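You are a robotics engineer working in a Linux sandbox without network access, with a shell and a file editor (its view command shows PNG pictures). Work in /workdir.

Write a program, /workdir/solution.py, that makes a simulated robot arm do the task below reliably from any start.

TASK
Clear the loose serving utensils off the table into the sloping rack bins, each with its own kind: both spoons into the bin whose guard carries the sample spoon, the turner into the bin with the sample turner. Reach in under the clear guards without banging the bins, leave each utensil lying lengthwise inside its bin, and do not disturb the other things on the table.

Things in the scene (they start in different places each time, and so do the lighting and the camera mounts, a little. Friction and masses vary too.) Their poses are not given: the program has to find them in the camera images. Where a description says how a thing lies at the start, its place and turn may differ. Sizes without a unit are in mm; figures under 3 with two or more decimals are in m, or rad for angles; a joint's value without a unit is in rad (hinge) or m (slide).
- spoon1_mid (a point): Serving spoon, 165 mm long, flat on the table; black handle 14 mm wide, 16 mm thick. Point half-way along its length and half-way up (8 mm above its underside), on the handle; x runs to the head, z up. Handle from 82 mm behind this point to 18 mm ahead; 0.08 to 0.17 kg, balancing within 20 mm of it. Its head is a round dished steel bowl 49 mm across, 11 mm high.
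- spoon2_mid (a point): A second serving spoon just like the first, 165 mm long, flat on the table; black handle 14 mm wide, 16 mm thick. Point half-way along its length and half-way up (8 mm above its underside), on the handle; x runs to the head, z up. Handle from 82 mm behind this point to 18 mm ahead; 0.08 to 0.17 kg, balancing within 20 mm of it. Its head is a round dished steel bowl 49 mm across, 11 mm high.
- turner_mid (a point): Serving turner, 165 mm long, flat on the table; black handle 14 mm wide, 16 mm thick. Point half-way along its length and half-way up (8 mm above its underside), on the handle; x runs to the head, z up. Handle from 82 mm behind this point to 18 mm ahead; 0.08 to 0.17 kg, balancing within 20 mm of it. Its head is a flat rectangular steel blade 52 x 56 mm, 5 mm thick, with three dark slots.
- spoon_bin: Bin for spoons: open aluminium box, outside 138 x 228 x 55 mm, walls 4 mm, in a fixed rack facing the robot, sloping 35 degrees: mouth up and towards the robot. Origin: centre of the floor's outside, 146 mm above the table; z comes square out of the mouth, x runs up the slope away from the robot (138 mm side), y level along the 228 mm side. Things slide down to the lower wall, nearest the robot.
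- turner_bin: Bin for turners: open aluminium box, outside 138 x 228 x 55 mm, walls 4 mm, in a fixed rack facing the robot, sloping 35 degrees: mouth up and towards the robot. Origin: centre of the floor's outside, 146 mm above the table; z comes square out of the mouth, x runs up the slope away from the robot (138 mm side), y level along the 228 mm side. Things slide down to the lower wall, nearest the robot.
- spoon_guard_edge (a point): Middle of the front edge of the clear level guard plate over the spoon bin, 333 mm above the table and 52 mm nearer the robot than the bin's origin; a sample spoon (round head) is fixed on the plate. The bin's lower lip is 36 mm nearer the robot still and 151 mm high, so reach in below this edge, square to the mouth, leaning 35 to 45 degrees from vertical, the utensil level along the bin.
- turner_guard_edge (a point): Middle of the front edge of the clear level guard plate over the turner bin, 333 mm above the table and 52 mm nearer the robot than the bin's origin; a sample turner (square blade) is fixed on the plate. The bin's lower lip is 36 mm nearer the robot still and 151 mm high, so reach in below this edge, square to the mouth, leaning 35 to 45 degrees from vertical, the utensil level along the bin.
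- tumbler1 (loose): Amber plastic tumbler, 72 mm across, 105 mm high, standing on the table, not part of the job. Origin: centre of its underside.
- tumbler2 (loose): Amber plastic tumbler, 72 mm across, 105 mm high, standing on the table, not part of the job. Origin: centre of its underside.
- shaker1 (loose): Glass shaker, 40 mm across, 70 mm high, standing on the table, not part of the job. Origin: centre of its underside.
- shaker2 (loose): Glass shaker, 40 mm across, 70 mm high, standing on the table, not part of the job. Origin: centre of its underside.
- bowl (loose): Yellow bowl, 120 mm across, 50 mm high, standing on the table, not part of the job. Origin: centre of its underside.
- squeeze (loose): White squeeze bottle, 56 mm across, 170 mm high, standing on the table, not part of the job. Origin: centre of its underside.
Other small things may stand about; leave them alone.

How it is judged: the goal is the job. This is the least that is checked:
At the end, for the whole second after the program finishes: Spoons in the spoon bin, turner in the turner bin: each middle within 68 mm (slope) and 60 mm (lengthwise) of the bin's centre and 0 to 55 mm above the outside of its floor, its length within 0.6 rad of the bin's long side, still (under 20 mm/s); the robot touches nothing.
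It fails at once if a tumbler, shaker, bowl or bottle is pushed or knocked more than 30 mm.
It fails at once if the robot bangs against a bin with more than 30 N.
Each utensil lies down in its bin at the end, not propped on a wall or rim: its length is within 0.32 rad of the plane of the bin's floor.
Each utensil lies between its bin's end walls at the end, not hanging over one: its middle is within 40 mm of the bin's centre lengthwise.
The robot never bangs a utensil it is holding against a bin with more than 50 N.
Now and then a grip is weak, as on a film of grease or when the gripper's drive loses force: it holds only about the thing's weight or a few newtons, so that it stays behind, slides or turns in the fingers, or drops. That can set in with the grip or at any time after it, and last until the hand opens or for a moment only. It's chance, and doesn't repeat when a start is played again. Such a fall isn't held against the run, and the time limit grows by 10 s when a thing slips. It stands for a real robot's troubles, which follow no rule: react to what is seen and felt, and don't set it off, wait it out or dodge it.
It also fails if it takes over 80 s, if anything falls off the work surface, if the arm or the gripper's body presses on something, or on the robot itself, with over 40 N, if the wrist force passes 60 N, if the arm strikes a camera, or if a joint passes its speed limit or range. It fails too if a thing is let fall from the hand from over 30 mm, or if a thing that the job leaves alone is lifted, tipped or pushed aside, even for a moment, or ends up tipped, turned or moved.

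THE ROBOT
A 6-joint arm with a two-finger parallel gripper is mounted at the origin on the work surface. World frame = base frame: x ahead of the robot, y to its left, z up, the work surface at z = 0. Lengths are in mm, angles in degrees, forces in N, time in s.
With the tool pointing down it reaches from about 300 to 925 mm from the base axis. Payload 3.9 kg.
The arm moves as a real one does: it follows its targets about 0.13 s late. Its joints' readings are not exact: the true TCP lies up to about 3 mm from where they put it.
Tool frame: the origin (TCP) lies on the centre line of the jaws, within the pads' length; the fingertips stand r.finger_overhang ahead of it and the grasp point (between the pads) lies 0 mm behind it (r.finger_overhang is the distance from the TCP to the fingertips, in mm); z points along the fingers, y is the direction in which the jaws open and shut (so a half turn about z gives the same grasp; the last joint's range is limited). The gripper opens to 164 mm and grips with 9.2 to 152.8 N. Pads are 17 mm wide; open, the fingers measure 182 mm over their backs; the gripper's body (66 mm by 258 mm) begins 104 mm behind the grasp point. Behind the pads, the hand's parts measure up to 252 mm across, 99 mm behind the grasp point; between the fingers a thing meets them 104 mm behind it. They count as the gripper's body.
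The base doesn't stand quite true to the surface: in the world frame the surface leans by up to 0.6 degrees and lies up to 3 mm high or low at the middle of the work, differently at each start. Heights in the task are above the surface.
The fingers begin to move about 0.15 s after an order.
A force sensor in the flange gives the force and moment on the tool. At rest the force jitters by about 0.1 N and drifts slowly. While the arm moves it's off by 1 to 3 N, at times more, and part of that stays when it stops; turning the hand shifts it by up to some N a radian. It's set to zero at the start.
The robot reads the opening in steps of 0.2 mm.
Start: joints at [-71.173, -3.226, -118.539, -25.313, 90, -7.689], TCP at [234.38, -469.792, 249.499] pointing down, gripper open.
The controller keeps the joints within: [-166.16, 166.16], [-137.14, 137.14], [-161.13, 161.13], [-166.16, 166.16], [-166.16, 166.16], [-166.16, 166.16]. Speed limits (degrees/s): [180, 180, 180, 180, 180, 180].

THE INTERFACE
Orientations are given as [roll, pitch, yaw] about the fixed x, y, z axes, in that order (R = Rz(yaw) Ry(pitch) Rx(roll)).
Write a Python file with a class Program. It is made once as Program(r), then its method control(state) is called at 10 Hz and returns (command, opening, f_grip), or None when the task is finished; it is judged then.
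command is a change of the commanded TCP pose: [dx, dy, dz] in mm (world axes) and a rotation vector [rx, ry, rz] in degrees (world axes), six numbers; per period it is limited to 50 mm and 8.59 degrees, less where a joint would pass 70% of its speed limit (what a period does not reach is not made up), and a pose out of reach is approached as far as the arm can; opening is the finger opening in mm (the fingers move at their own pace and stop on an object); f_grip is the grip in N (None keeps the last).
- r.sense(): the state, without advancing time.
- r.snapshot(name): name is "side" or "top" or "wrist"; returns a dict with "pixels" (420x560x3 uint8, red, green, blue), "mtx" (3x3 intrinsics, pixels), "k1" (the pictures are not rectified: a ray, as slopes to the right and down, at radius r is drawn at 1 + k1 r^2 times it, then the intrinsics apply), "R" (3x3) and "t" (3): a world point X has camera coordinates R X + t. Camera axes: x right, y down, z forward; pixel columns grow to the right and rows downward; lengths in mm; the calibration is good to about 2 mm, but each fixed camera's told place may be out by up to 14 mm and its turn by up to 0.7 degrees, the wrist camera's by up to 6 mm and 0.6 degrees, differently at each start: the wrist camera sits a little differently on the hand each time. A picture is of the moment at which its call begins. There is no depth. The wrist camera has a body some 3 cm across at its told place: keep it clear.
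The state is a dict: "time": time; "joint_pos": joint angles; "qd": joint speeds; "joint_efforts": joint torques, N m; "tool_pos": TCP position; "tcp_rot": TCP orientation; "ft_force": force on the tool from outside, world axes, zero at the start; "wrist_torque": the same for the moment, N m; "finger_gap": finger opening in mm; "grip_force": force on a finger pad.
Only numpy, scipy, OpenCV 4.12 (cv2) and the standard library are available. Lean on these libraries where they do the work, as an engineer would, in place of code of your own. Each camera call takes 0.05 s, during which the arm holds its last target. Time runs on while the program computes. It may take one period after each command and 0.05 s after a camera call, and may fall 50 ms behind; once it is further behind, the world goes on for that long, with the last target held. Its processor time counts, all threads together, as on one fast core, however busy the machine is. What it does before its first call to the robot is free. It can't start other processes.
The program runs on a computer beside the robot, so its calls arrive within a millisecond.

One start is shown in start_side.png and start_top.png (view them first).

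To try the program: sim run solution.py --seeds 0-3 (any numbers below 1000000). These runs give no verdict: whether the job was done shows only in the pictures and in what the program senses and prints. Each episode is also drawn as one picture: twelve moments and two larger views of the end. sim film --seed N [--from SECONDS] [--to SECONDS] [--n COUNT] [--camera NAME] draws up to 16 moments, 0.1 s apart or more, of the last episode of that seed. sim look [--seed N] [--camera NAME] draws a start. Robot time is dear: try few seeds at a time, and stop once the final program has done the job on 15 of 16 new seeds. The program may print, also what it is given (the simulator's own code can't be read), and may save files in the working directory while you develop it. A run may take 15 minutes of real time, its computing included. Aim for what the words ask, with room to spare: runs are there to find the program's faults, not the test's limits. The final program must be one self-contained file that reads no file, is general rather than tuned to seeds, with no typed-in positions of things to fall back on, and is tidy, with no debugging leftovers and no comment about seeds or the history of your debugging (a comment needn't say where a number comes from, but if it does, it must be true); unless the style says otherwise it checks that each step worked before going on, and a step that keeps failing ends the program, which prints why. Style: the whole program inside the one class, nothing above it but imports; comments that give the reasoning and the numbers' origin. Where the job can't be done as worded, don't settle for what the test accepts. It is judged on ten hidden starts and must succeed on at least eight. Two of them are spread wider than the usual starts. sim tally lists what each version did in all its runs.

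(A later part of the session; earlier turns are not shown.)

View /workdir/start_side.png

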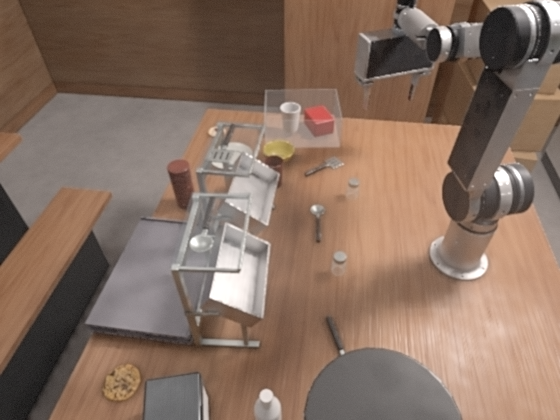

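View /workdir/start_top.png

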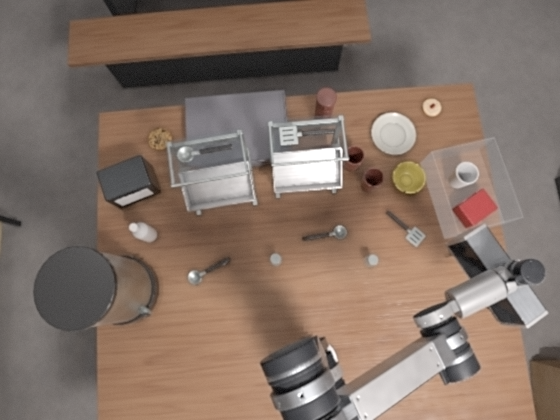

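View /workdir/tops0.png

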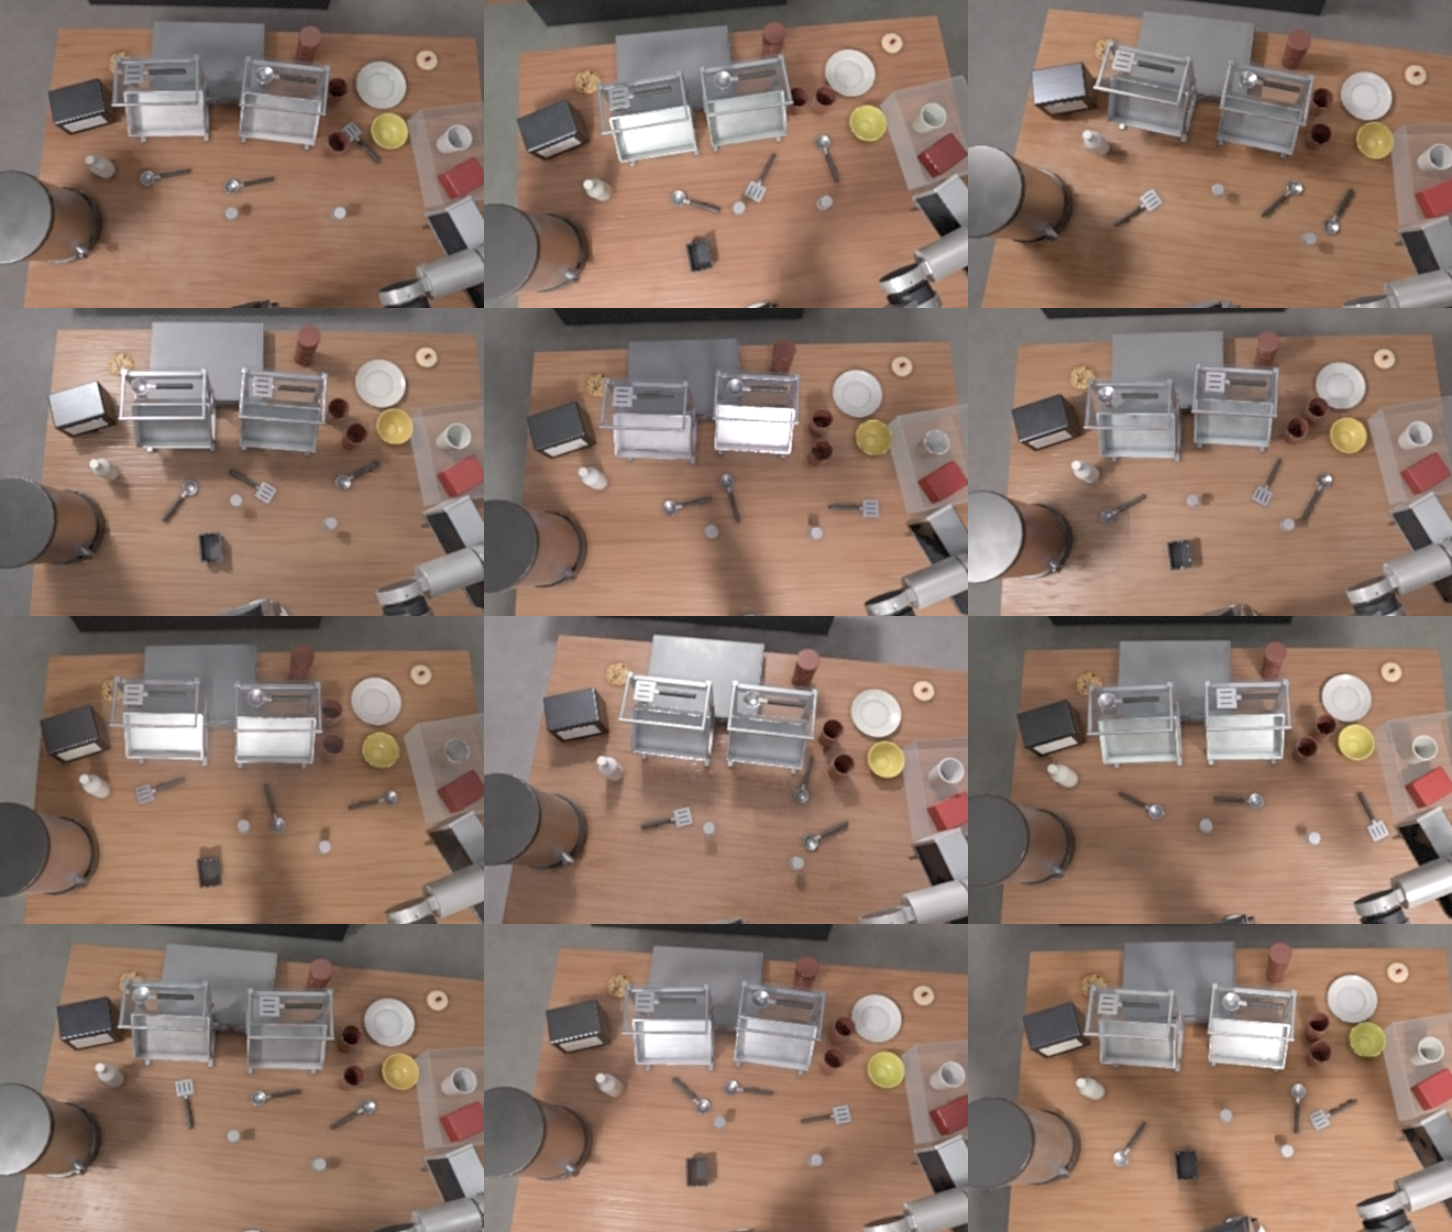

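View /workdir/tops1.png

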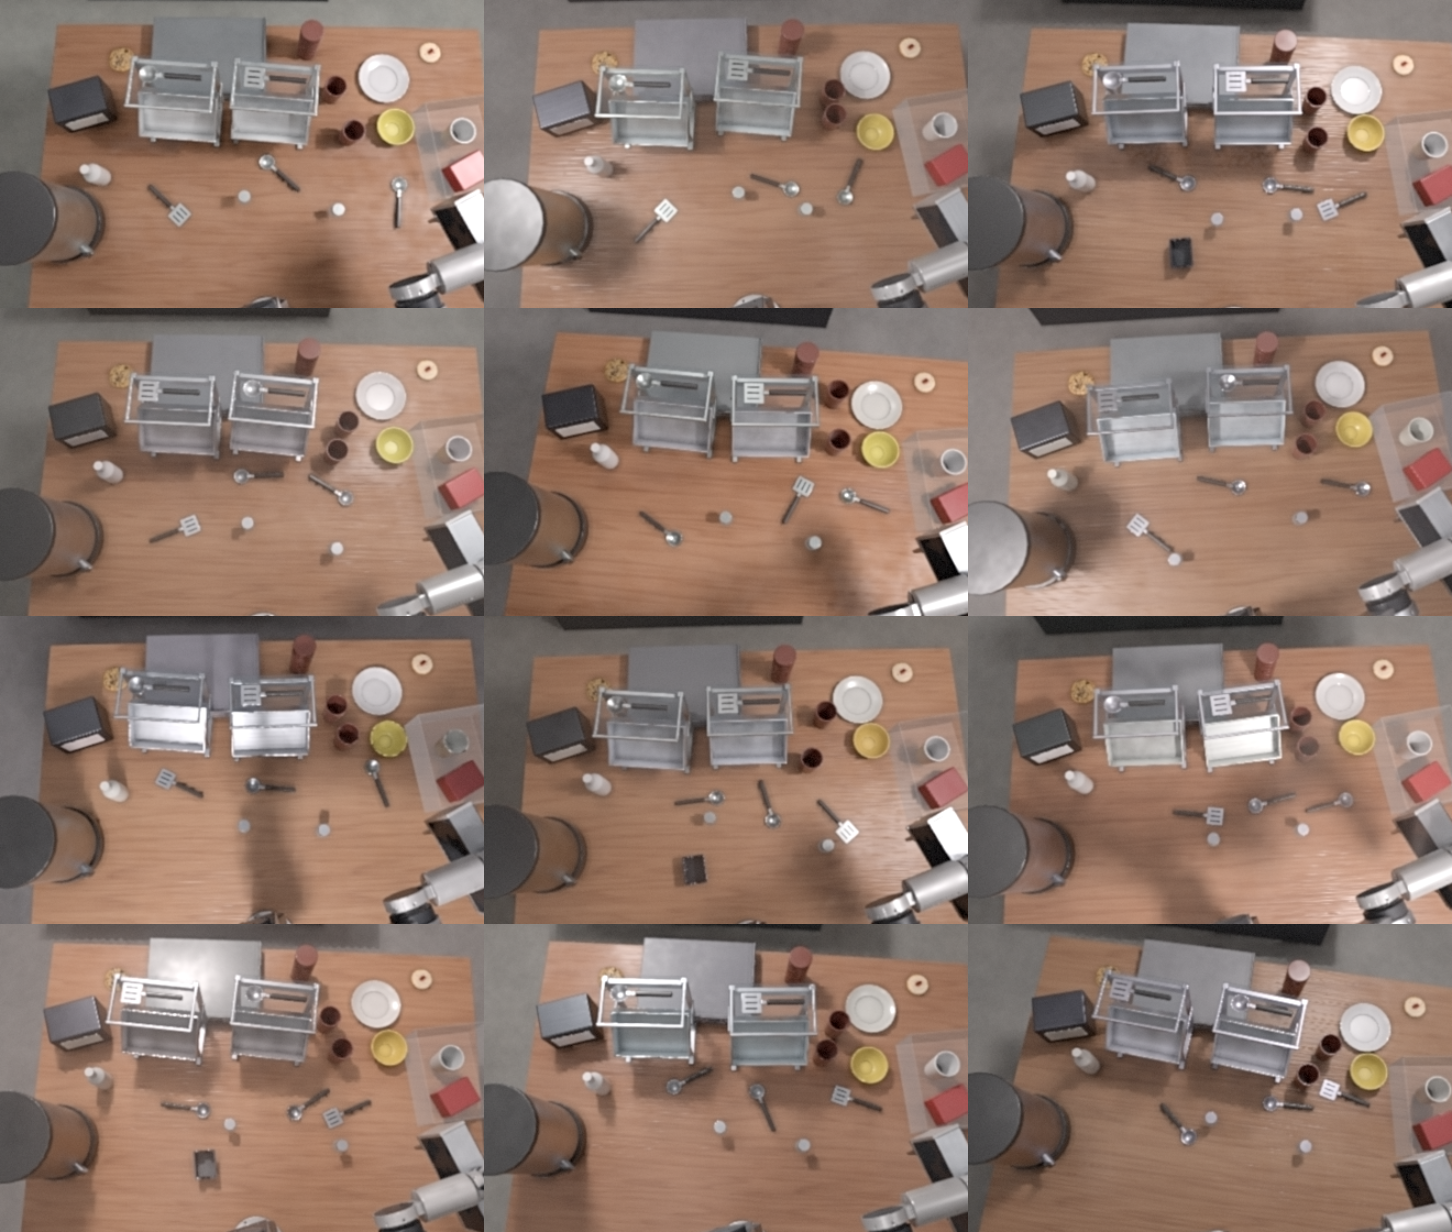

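```bash
cd /workdir; mkdir -p data; cat > probe0.py <<'E'
import numpy as np, pickle, time
class Program:
    def __init__(s,r):
        s.r=r
        st=r.sense(); print(st, r.finger_overhang, [a for a in dir(r) if a[0]!='_'])
        d={n:r.snapshot(n) for n in ('top','side','wrist')}
        for n in d: print(n,{k:v for k,v in d[n].items() if k!='pixels'}, -np.array(d[n]['R']).T@d[n]['t'])
        pickle.dump((st,d),open('data/p0.pkl','wb'))
    def control(s,st): return None
E
time sim run probe0.py --seeds 0
```

```text
seed 0: ran (1.45 s)
  peaks (forces smoothed over 0.04 s; joint_speed as a share of its limit): {'wrist_N': 0.05, 'joint_speed': 0.0}
  printed:
    {'time': 0.0, 'joint_pos': array([ -71.17437257,   -3.22273022, -118.5396027 ,  -25.2882635 ,
             90.00032982,   -7.69334354]), 'qd': array([ 0.04367713, -0.06104178, -0.08035892, -0.05003627, -0.06699025,
            0.00381785]), 'joint_efforts': array([-4.41773671e-02, -3.11012577e+01,  3.32822526e+01, -7.86292059e+00,
           -2.53452812e-02,  2.09494075e-02]), 'tool_pos': array([ 234.3252682 , -469.67299735,  249.37109066]), 'tcp_rot': array([-1.79995843e+02,  2.83073121e-02, -6.34810281e+01]), 'ft_force': array([0., 0., 0.]), 'wrist_torque': array([-5.33934054e-05, -7.51262272e-04,  4.54446361e-04]), 'grip_force': 0.0, 'finger_gap': 164.052} 11.0 ['PlanningError', 'finger_overhang', 'sense', 'snapshot']
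    top {'mtx': array([[410.41969324,   0.        , 287.56002753],
           [  0.        , 410.41969324, 207.3620365 ],
           [  0.        ,   0.        ,   1.        ]]), 'k1': -0.04956252419884842, 'R': array([[ 0.01508491, -0.99988296, -0.00255147],
           [-0.97693743, -0.01419507, -0.2130534 ],
           [ 0.21299225,  0.00570652, -0.97703722]]), 't': array([  38.49353085,  551.83530266, 1387.73401147])} [ 242.95130401   38.4032384  1473.53639077]
    side {'mtx': array([[415.16026257,   0.        , 281.89757045],
           [  0.        , 415.16026257, 209.14808123],
           [  0.        ,   0.        ,   1.        ]]), 'k1': -0.020245698438193998, 'R': array([[-0.99064021, -0.13648605,  0.00187923],
           [-0.09641202,  0.68989727, -0.71745835],
           [ 0.09662658, -0.71092427, -0.69659887]]), 't': array([ 518.92092965,  157.38729991, 1279.74763747])} [ 405.58033162  872.04804979 1003.4144221 ]
    wrist {'mtx': array([[347.89493518,   0.        , 283.28877773],
           [  0.        , 347.89493518, 208.74063244],
           [  0.        ,   0.        ,   1.        ]]), 'k1': 0.019570156385484764, 'R': array([[-8.94653566e-01, -4.46760026e-01, -6.90227634e-04],
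           [-4.36903224e-01,  8.74590115e-01,  2.10256281e-01],
           [-9.33304355e-02,  1.88408094e-01, -9.77646061e-01]]), 't': array([-18.7553469 , 486.63339184, 586.86617663])} [ 250.60463583 -544.55423126  471.41673292]
1 run

real	0m1.541s
user	0m0.028s
sys	0m0.004s
```

```bash
cd /workdir; cat > probe1.py <<'E'
import numpy as np, pickle, time
from scipy.spatial.transform import Rotation as Ro
def down(yaw): return Ro.from_euler('xyz',[180,0,yaw],degrees=True)
class Program:
    def __init__(s,r):
        s.r=r; s.log=[]; s.shots=[]; s.open=164
        st=r.sense(); s.p=st['tool_pos'].copy(); s.R=Ro.from_euler('xyz',st['tcp_rot'],degrees=True)
        s.g=s.run()
    def control(s,st):
        s.log.append((st,s.p.copy(),s.R.as_matrix()))
        c=next(s.g,None)
        if c is None:
            pickle.dump((s.log,s.shots),open('data/p1.pkl','wb')); return None
        return c,s.open,30
    def move(s,p,R,v=30,w=6):
        p=np.array(p,float); d=p-s.p; rv=(R*s.R.inv()).as_rotvec(degrees=True)
        n=int(max(np.linalg.norm(d)/v,np.linalg.norm(rv)/w)*1.3)+2
        u=(1-np.cos(np.linspace(0,np.pi,n+1)))/2
        for k in np.diff(u):
            s.p=s.p+d*k; s.R=Ro.from_rotvec(rv*k,degrees=True)*s.R
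            yield np.r_[d*k,rv*k]
        for i in range(4): yield np.zeros(6)
    def snap(s):
        st=s.r.sense(); print(np.round(st['time'],1),st['tool_pos'].round(1),s.p.round(1),st['tcp_rot'].round(1),st['joint_pos'].round(1),st['ft_force'].round(1))
        s.shots.append((st,{n:s.r.snapshot(n) for n in ('wrist','top','side')}))
    def run(s):
        s.snap()
        yield from s.move([330,-330,400],down(-45)); s.snap()
        s.open=14
        yield from s.move([470,-130,400],down(0)); s.snap()
        yield from s.move([470,150,400],down(0)); s.snap()
        yield from s.move([420,250,600],down(90)); s.snap()
        s.open=60
        yield from s.move([420,250,650],Ro.from_euler('x',45,degrees=True)*down(90)); s.snap()
        yield from s.move([480,100,400],Ro.from_euler('y',-50,degrees=True)*down(90)); s.snap()
        s.open=14
        yield from s.move([480,-130,350],Ro.from_euler('y',-55,degrees=True)*down(90)); s.snap()
        yield from s.move([560,0,800],Ro.from_euler('y',-90,degrees=True)*down(0)); s.snap()
E
time sim run probe1.py --seeds 0; sim look --camera foo
```

```text
seed 0: ran (17.75 s)
  peaks (forces smoothed over 0.04 s; joint_speed as a share of its limit): {'wrist_N': 1.94, 'joint_speed': 0.66}
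  printed:
    0.0 [ 234.3 -469.7  249.4] [ 234.3 -469.7  249.4] [-180.     0.   -63.5] [ -71.2   -3.2 -118.5  -25.3   90.    -7.7] [0. 0. 0.]
    1.6 [ 329.9 -330.2  400. ] [ 330. -330.  400.] [180.  -0. -45.] [ -53.7  -16.  -103.7    2.3   90.    -8.7] [-2.7  0.5 -0.5]
    3.4 [ 469.8 -130.3  400.1] [ 470. -130.  400.] [180.  -0.  -0.] [ -23.8  -13.1 -101.7    1.4   90.   -23.7] [-8.6 -3.5 -0. ]
    5.4 [470.  149.8 400.1] [470. 150. 400.] [-180.   -0.   -0.] [   9.5  -12.3 -101.1    1.2   90.     9.5] [-8.3 -3.3  0.3]
    8.0 [420.1 249.8 600.1] [420. 250. 600.] [180.  -0.  90.] [ 22.5  -4.6 -60.5  34.   90.  -67.5] [ -6.2 -14.4  -0.6]
    9.6 [420.1 250.  650.3] [420. 250. 650.] [180. -45.  90.] [ -3.9 -14.5 -72.2  36.2 134.9 -95.5] [ -6.8 -12.6  -5. ]
    11.8 [480.   99.7 400.5] [480. 100. 400.] [ 1.3e+02 -1.0e-01  9.0e+01] [   6.5  -17.  -153.7  -96.6   85.1  -85.8] [ -3.9 -14.2  -3.2]
    13.6 [ 484.9 -130.9  355.1] [ 480. -130.  350.] [125.3  -0.   90.1] [ -42.9   -2.2 -160.7 -114.5  123.8 -118.2] [ -4.6 -14.1  -3.9]
    16.3 [564.9  -1.3 805.1] [560.   0. 800.] [  6.7 -89.9 173.6] [ -15.6  -10.5 -118.1 -107.6  105.9    0. ] [-0.9 -3.3 -6.4]
seed 0 drawn, picture: /workdir/pics/film_2_0.png
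1 run

real	0m11.781s
user	0m0.024s
sys	0m0.005s
refused: cameras: side, top, wrist
```

```bash
cd /workdir; python3 -c "
import pickle,cv2,numpy as np
log,sh=pickle.load(open('data/p1.pkl','rb'))
for n in ('wrist','top','side'):
    im=[s[1][n]['pixels'][...,::-1] for s in sh]
    cv2.imwrite(f'm_{n}.png',np.vstack([np.hstack(im[i:i+3]) for i in (0,3,6)]))
"
```

View /workdir/m_wrist.png

View /workdir/m_side.png

View /workdir/m_top.png

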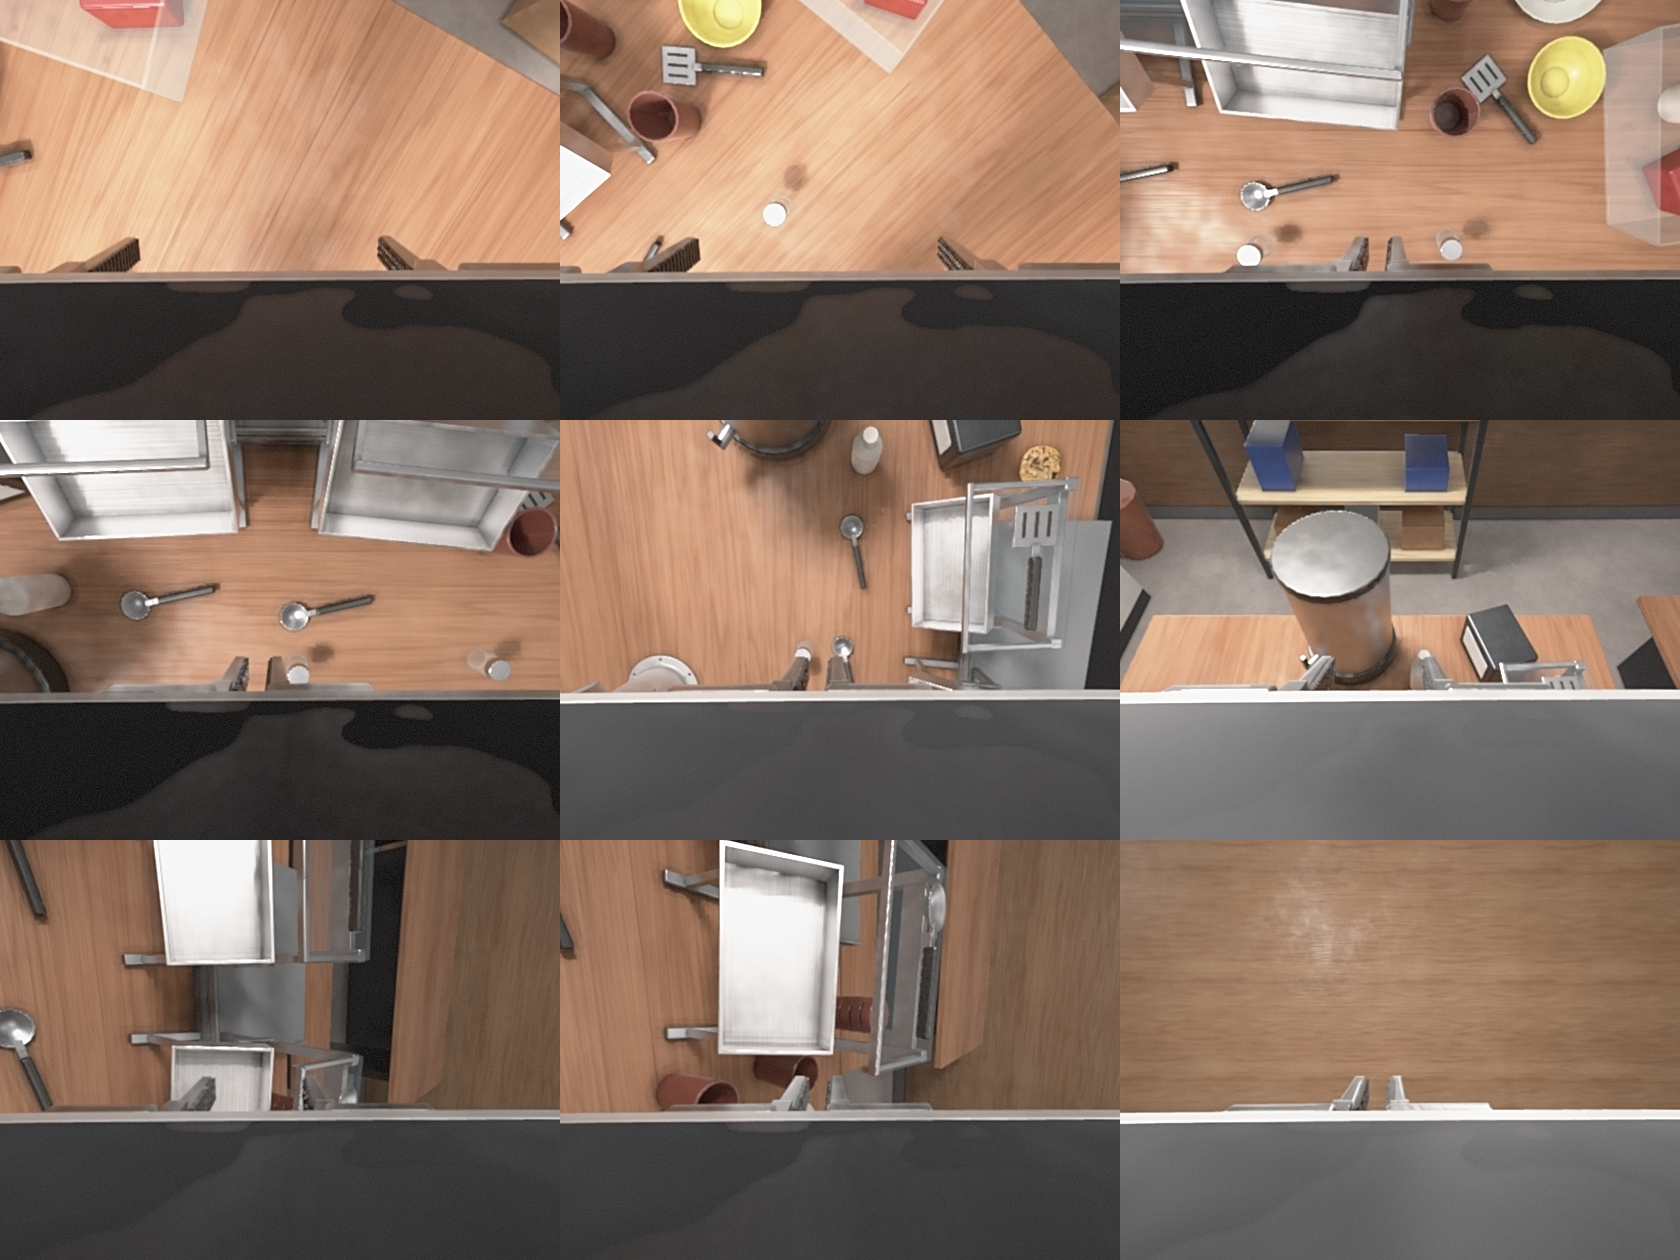

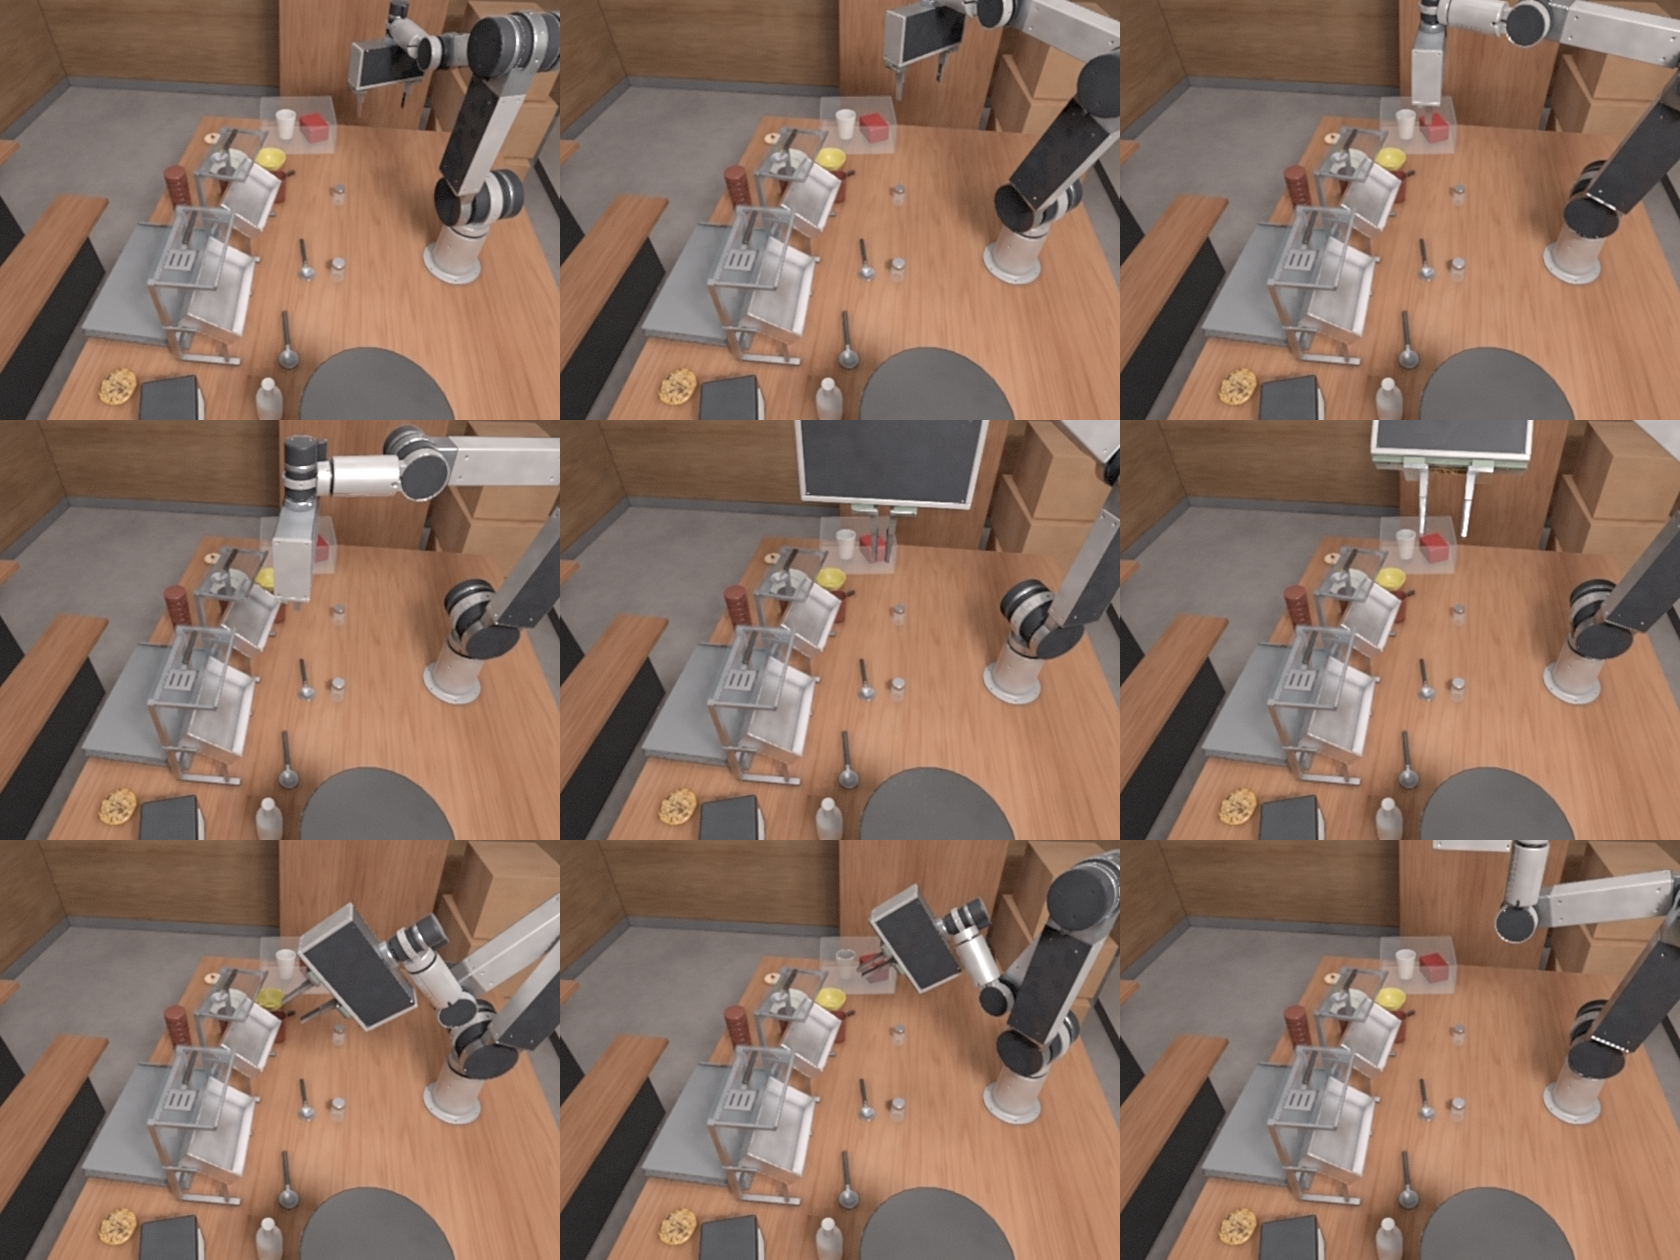

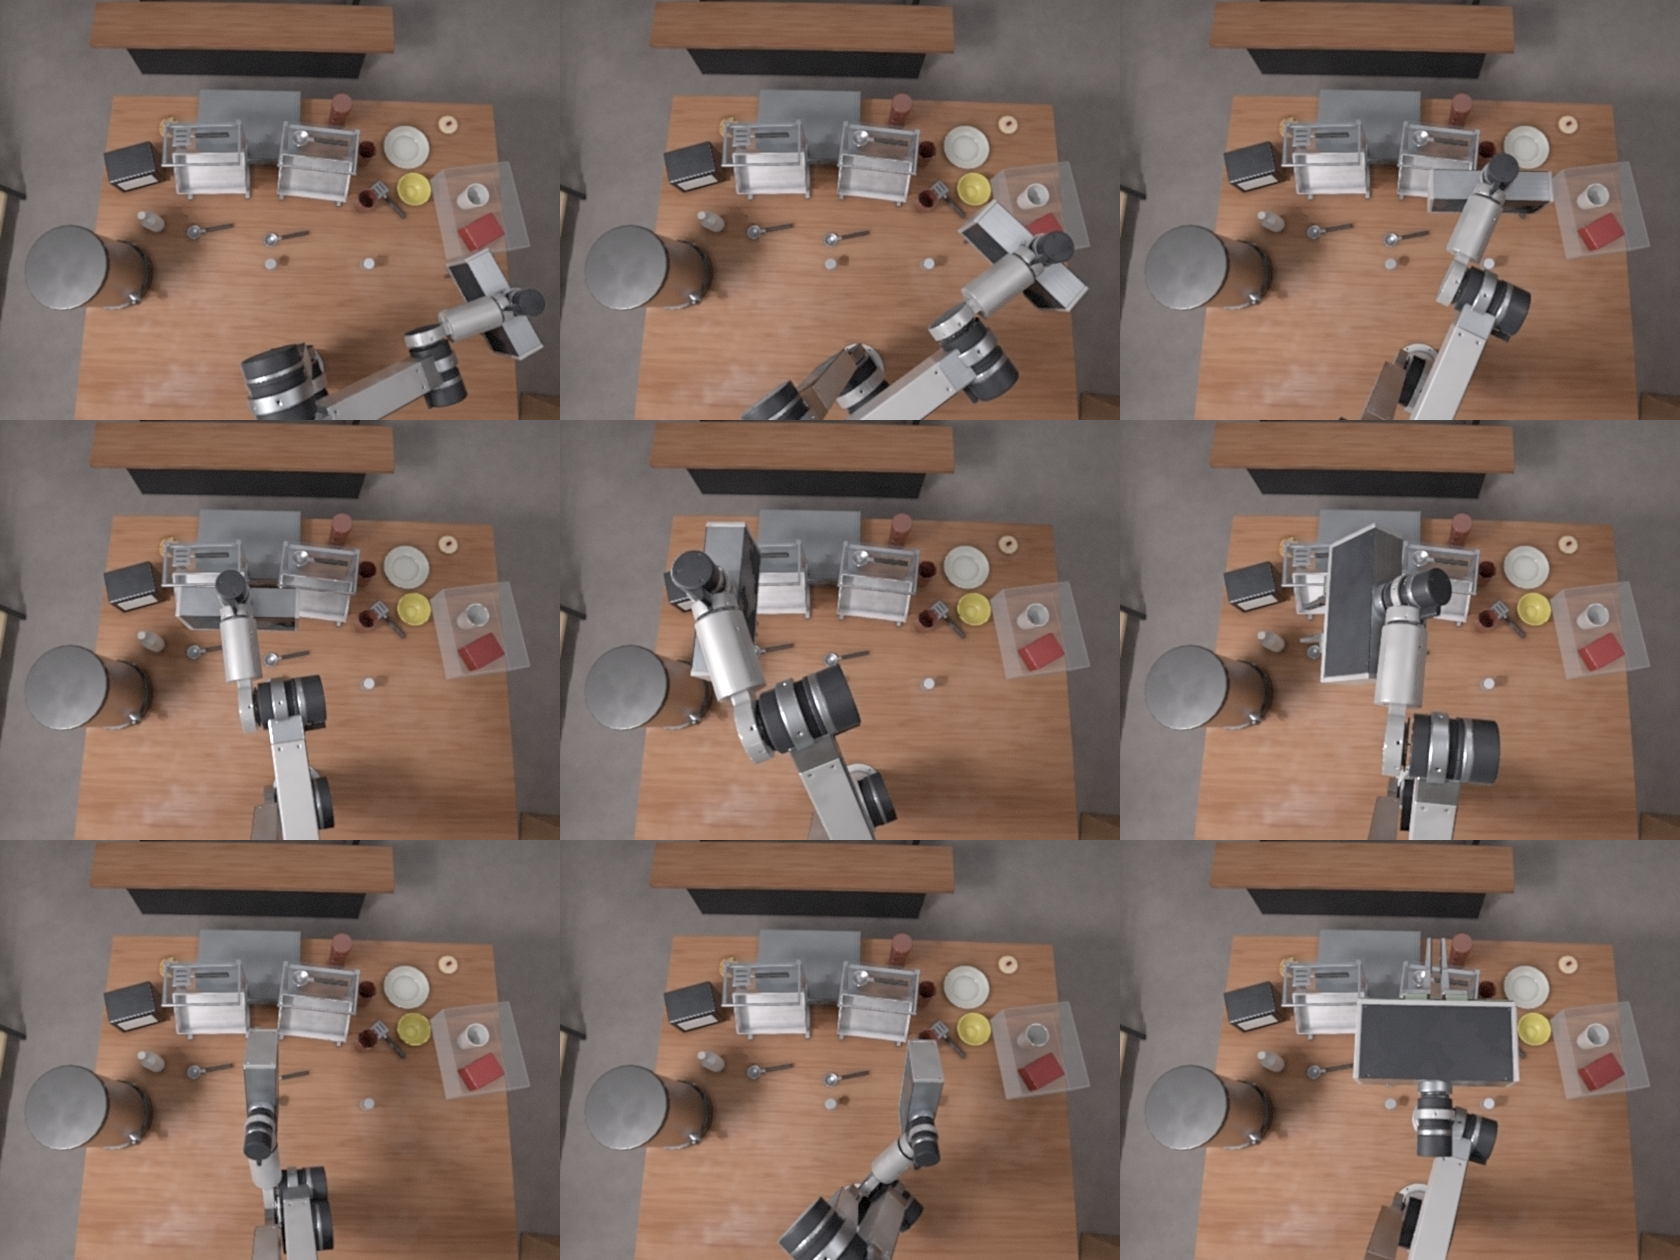

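```bash
cd /workdir; cat > kin.py <<'E'
import pickle,numpy as np
from scipy.spatial.transform import Rotation as Ro
from scipy.optimize import least_squares
log,sh=pickle.load(open('data/p1.pkl','rb'))
Q=np.radians([l[0]['joint_pos'] for l in log]); P=np.array([l[0]['tool_pos'] for l in log]); Rm=Ro.from_euler('xyz',[l[0]['tcp_rot'] for l in log],degrees=True).as_matrix()
# pitch angle of links
def fk(q,p):
    d1,a2,a3,d4,d5,d6,o2,o3=p
    Rz=Ro.from_euler('z',q[0]).as_matrix()
    # link 2 leans back for negative q2
    t2=q[1]; t3=t2-q[2]; t4=t3+q[3]
    dirv=lambda t:np.array([np.sin(t),0,np.cos(t)])
    w=np.array([0,d4,d1])+a2*dirv(t2+o2)+a3*dirv(t3+o3)+d5*dirv(t4)
    R4=Ro.from_euler('y',t4).as_matrix()
    return Rz,R4,w
for l in sh: 
    q=np.radians(l[0]['joint_pos']);Rz,R4,w=fk(q,[0]*8)
    R=Ro.from_euler('xyz',l[0]['tcp_rot'],degrees=True).as_matrix()
    print(np.degrees(q[4:]).round(1),Ro.from_matrix((Rz@R4).T@R).as_euler('ZYZ',degrees=True).round(1))
def res(p):
    o=[]
    for q,pp,R in zip(Q,P,Rm):
        Rz,R4,w=fk(q,p); o.append(Rz@w+R[:,2]*p[5]-pp)
    return np.ravel(o)
s=least_squares(res,[200,450,400,70,200,330,0,0]);print(s.x,np.abs(s.fun).max())
for st,d in sh:
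    c=d['wrist'];R=Ro.from_euler('xyz',st['tcp_rot'],degrees=True).as_matrix()
    print((R.T@(-c['R'].T@c['t']-st['tool_pos'])).round(1),Ro.from_matrix(R.T@c['R'].T).as_euler('xyz',degrees=True).round(2), st['finger_gap'],st['ft_force'].round(1),st['wrist_torque'].round(2))
E
python3 kin.py; python3 -c "
import pickle,cv2,numpy as np
log,sh=pickle.load(open('data/p1.pkl','rb'))
a=sh[8][1]['top']['pixels'][80:340,200:460,::-1];b=sh[5][1]['side']['pixels'][0:260,200:460,::-1];c=sh[6][1]['side']['pixels'][30:290,260:520,::-1]
cv2.imwrite('m.png',cv2.resize(np.hstack([a,b,c]),None,fx=2.4,fy=2.4,interpolation=cv2.INTER_CUBIC))"
```

View /workdir/m.png

```text
[90.  -7.7] [  0.   90.  172.3]
[90.  -8.7] [  0.   90.  171.3]
[ 90.  -23.7] [  0.   90.  156.3]
[90.   9.5] [   0.    90.  -170.5]
[ 90.  -67.5] [  0.   90.  112.5]
[134.9 -95.5] [44.9 90.  84.5]
[ 85.1 -85.8] [-4.9 90.  94.2]
[ 123.8 -118.2] [33.8 90.  61.8]
[105.9   0. ] [  15.9   90.  -180. ]
[2.73520000e+02 4.22980000e+02 3.55590000e+02 7.02300000e+01
 2.22650000e+02 2.94290000e+02 3.18826343e-16 3.05065225e-17] 4.547473508864641e-13
[  74.2   18.9 -222. ] [-1.211e+01 -4.000e-02  8.998e+01] 164.052 [0. 0. 0.] [-0. -0.  0.]
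[  74.2   18.9 -222. ] [-1.211e+01 -4.000e-02  8.998e+01] 164.052 [-2.7  0.5 -0.5] [0.   0.1  0.01]
[  74.2   18.9 -222.1] [-1.211e+01 -3.000e-02  8.998e+01] 14.104999999999999 [-8.6 -3.5 -0. ] [-0.11  0.29  0.07]
[  74.2   18.8 -222.1] [-1.211e+01 -4.000e-02  8.998e+01] 14.104999999999999 [-8.3 -3.3  0.3] [-0.1   0.28  0.07]
[  74.2   18.9 -222.1] [-1.211e+01 -4.000e-02  8.998e+01] 14.104999999999999 [ -6.2 -14.4  -0.6] [-0.47  0.21  0.15]
[  74.2   18.9 -222.1] [-1.211e+01 -4.000e-02  8.998e+01] 59.891999999999996 [ -6.8 -12.6  -5. ] [-2.13  0.11  0.3 ]
[  74.2   18.9 -222.1] [-1.211e+01 -3.000e-02  8.998e+01] 60.108999999999995 [ -3.9 -14.2  -3.2] [-0.4   2.06 -0.27]
[  74.2   18.9 -222.1] [-1.211e+01 -4.000e-02  8.998e+01] 14.104999999999999 [ -4.6 -14.1  -3.9] [-0.39  2.2  -0.29]
[  74.2   18.9 -222.1] [-1.211e+01 -4.000e-02  8.998e+01] 14.104999999999999 [-0.9 -3.3 -6.4] [-0.06  2.66 -0.08]
```

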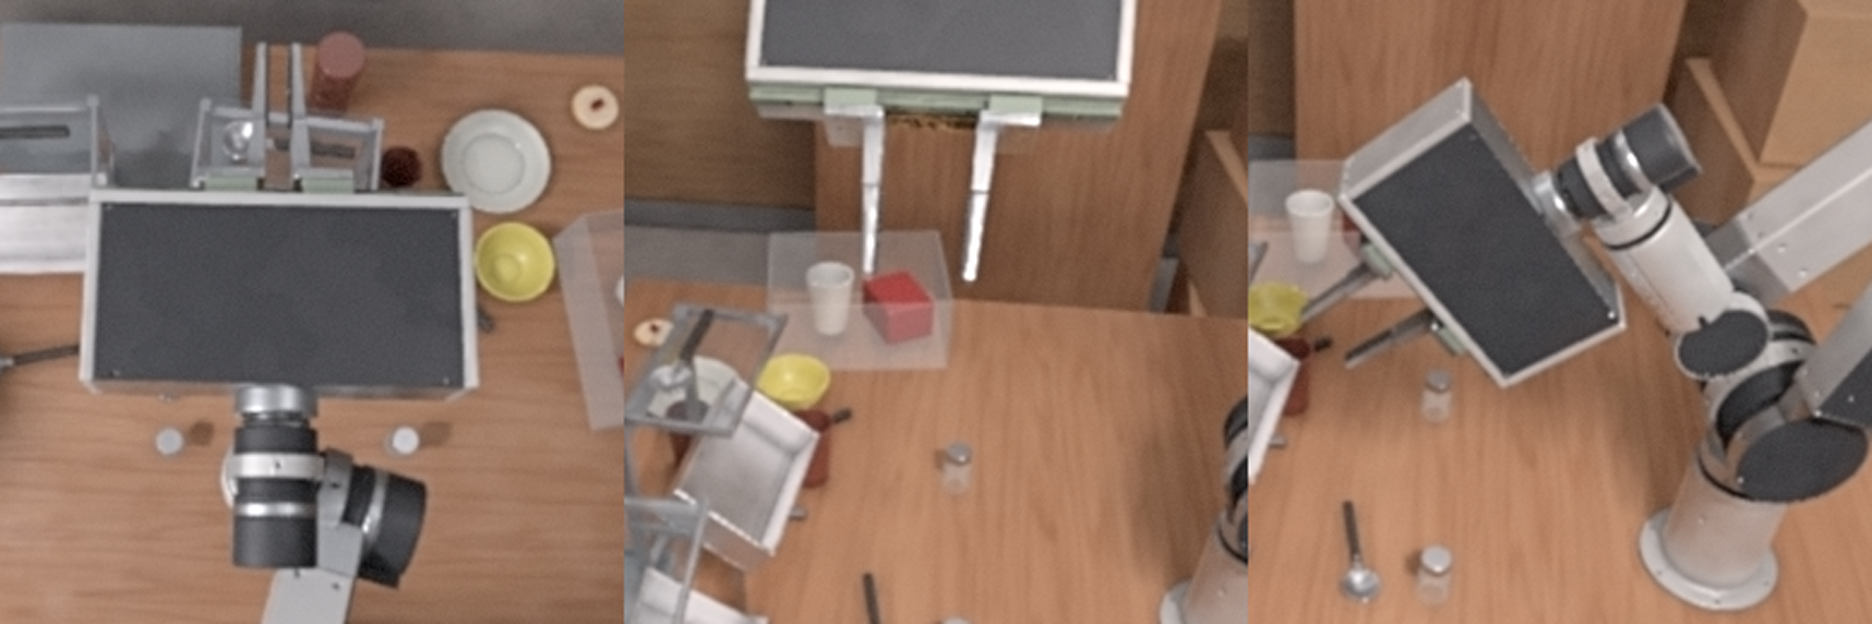

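```bash
cd /workdir; python3 -c "
import pickle,cv2,numpy as np
log,sh=pickle.load(open('data/p1.pkl','rb'))
a=sh[7][1]['wrist']['pixels'][0:280,90:420,::-1];b=sh[4][1]['wrist']['pixels'][0:280,230:560,::-1]
c=sh[0][1]['top']['pixels'][80:220,150:375,::-1]; d=sh[0][1]['side']['pixels'][110:380,120:300,::-1]
r=lambda x,f:cv2.resize(x,None,fx=f,fy=f,interpolation=cv2.INTER_CUBIC)
cv2.imwrite('m.png',r(np.hstack([a,b]),3));cv2.imwrite('m2.png',np.hstack([r(c,6)[:810],r(d,3)]))"
```

View /workdir/m.png

View /workdir/m2.png

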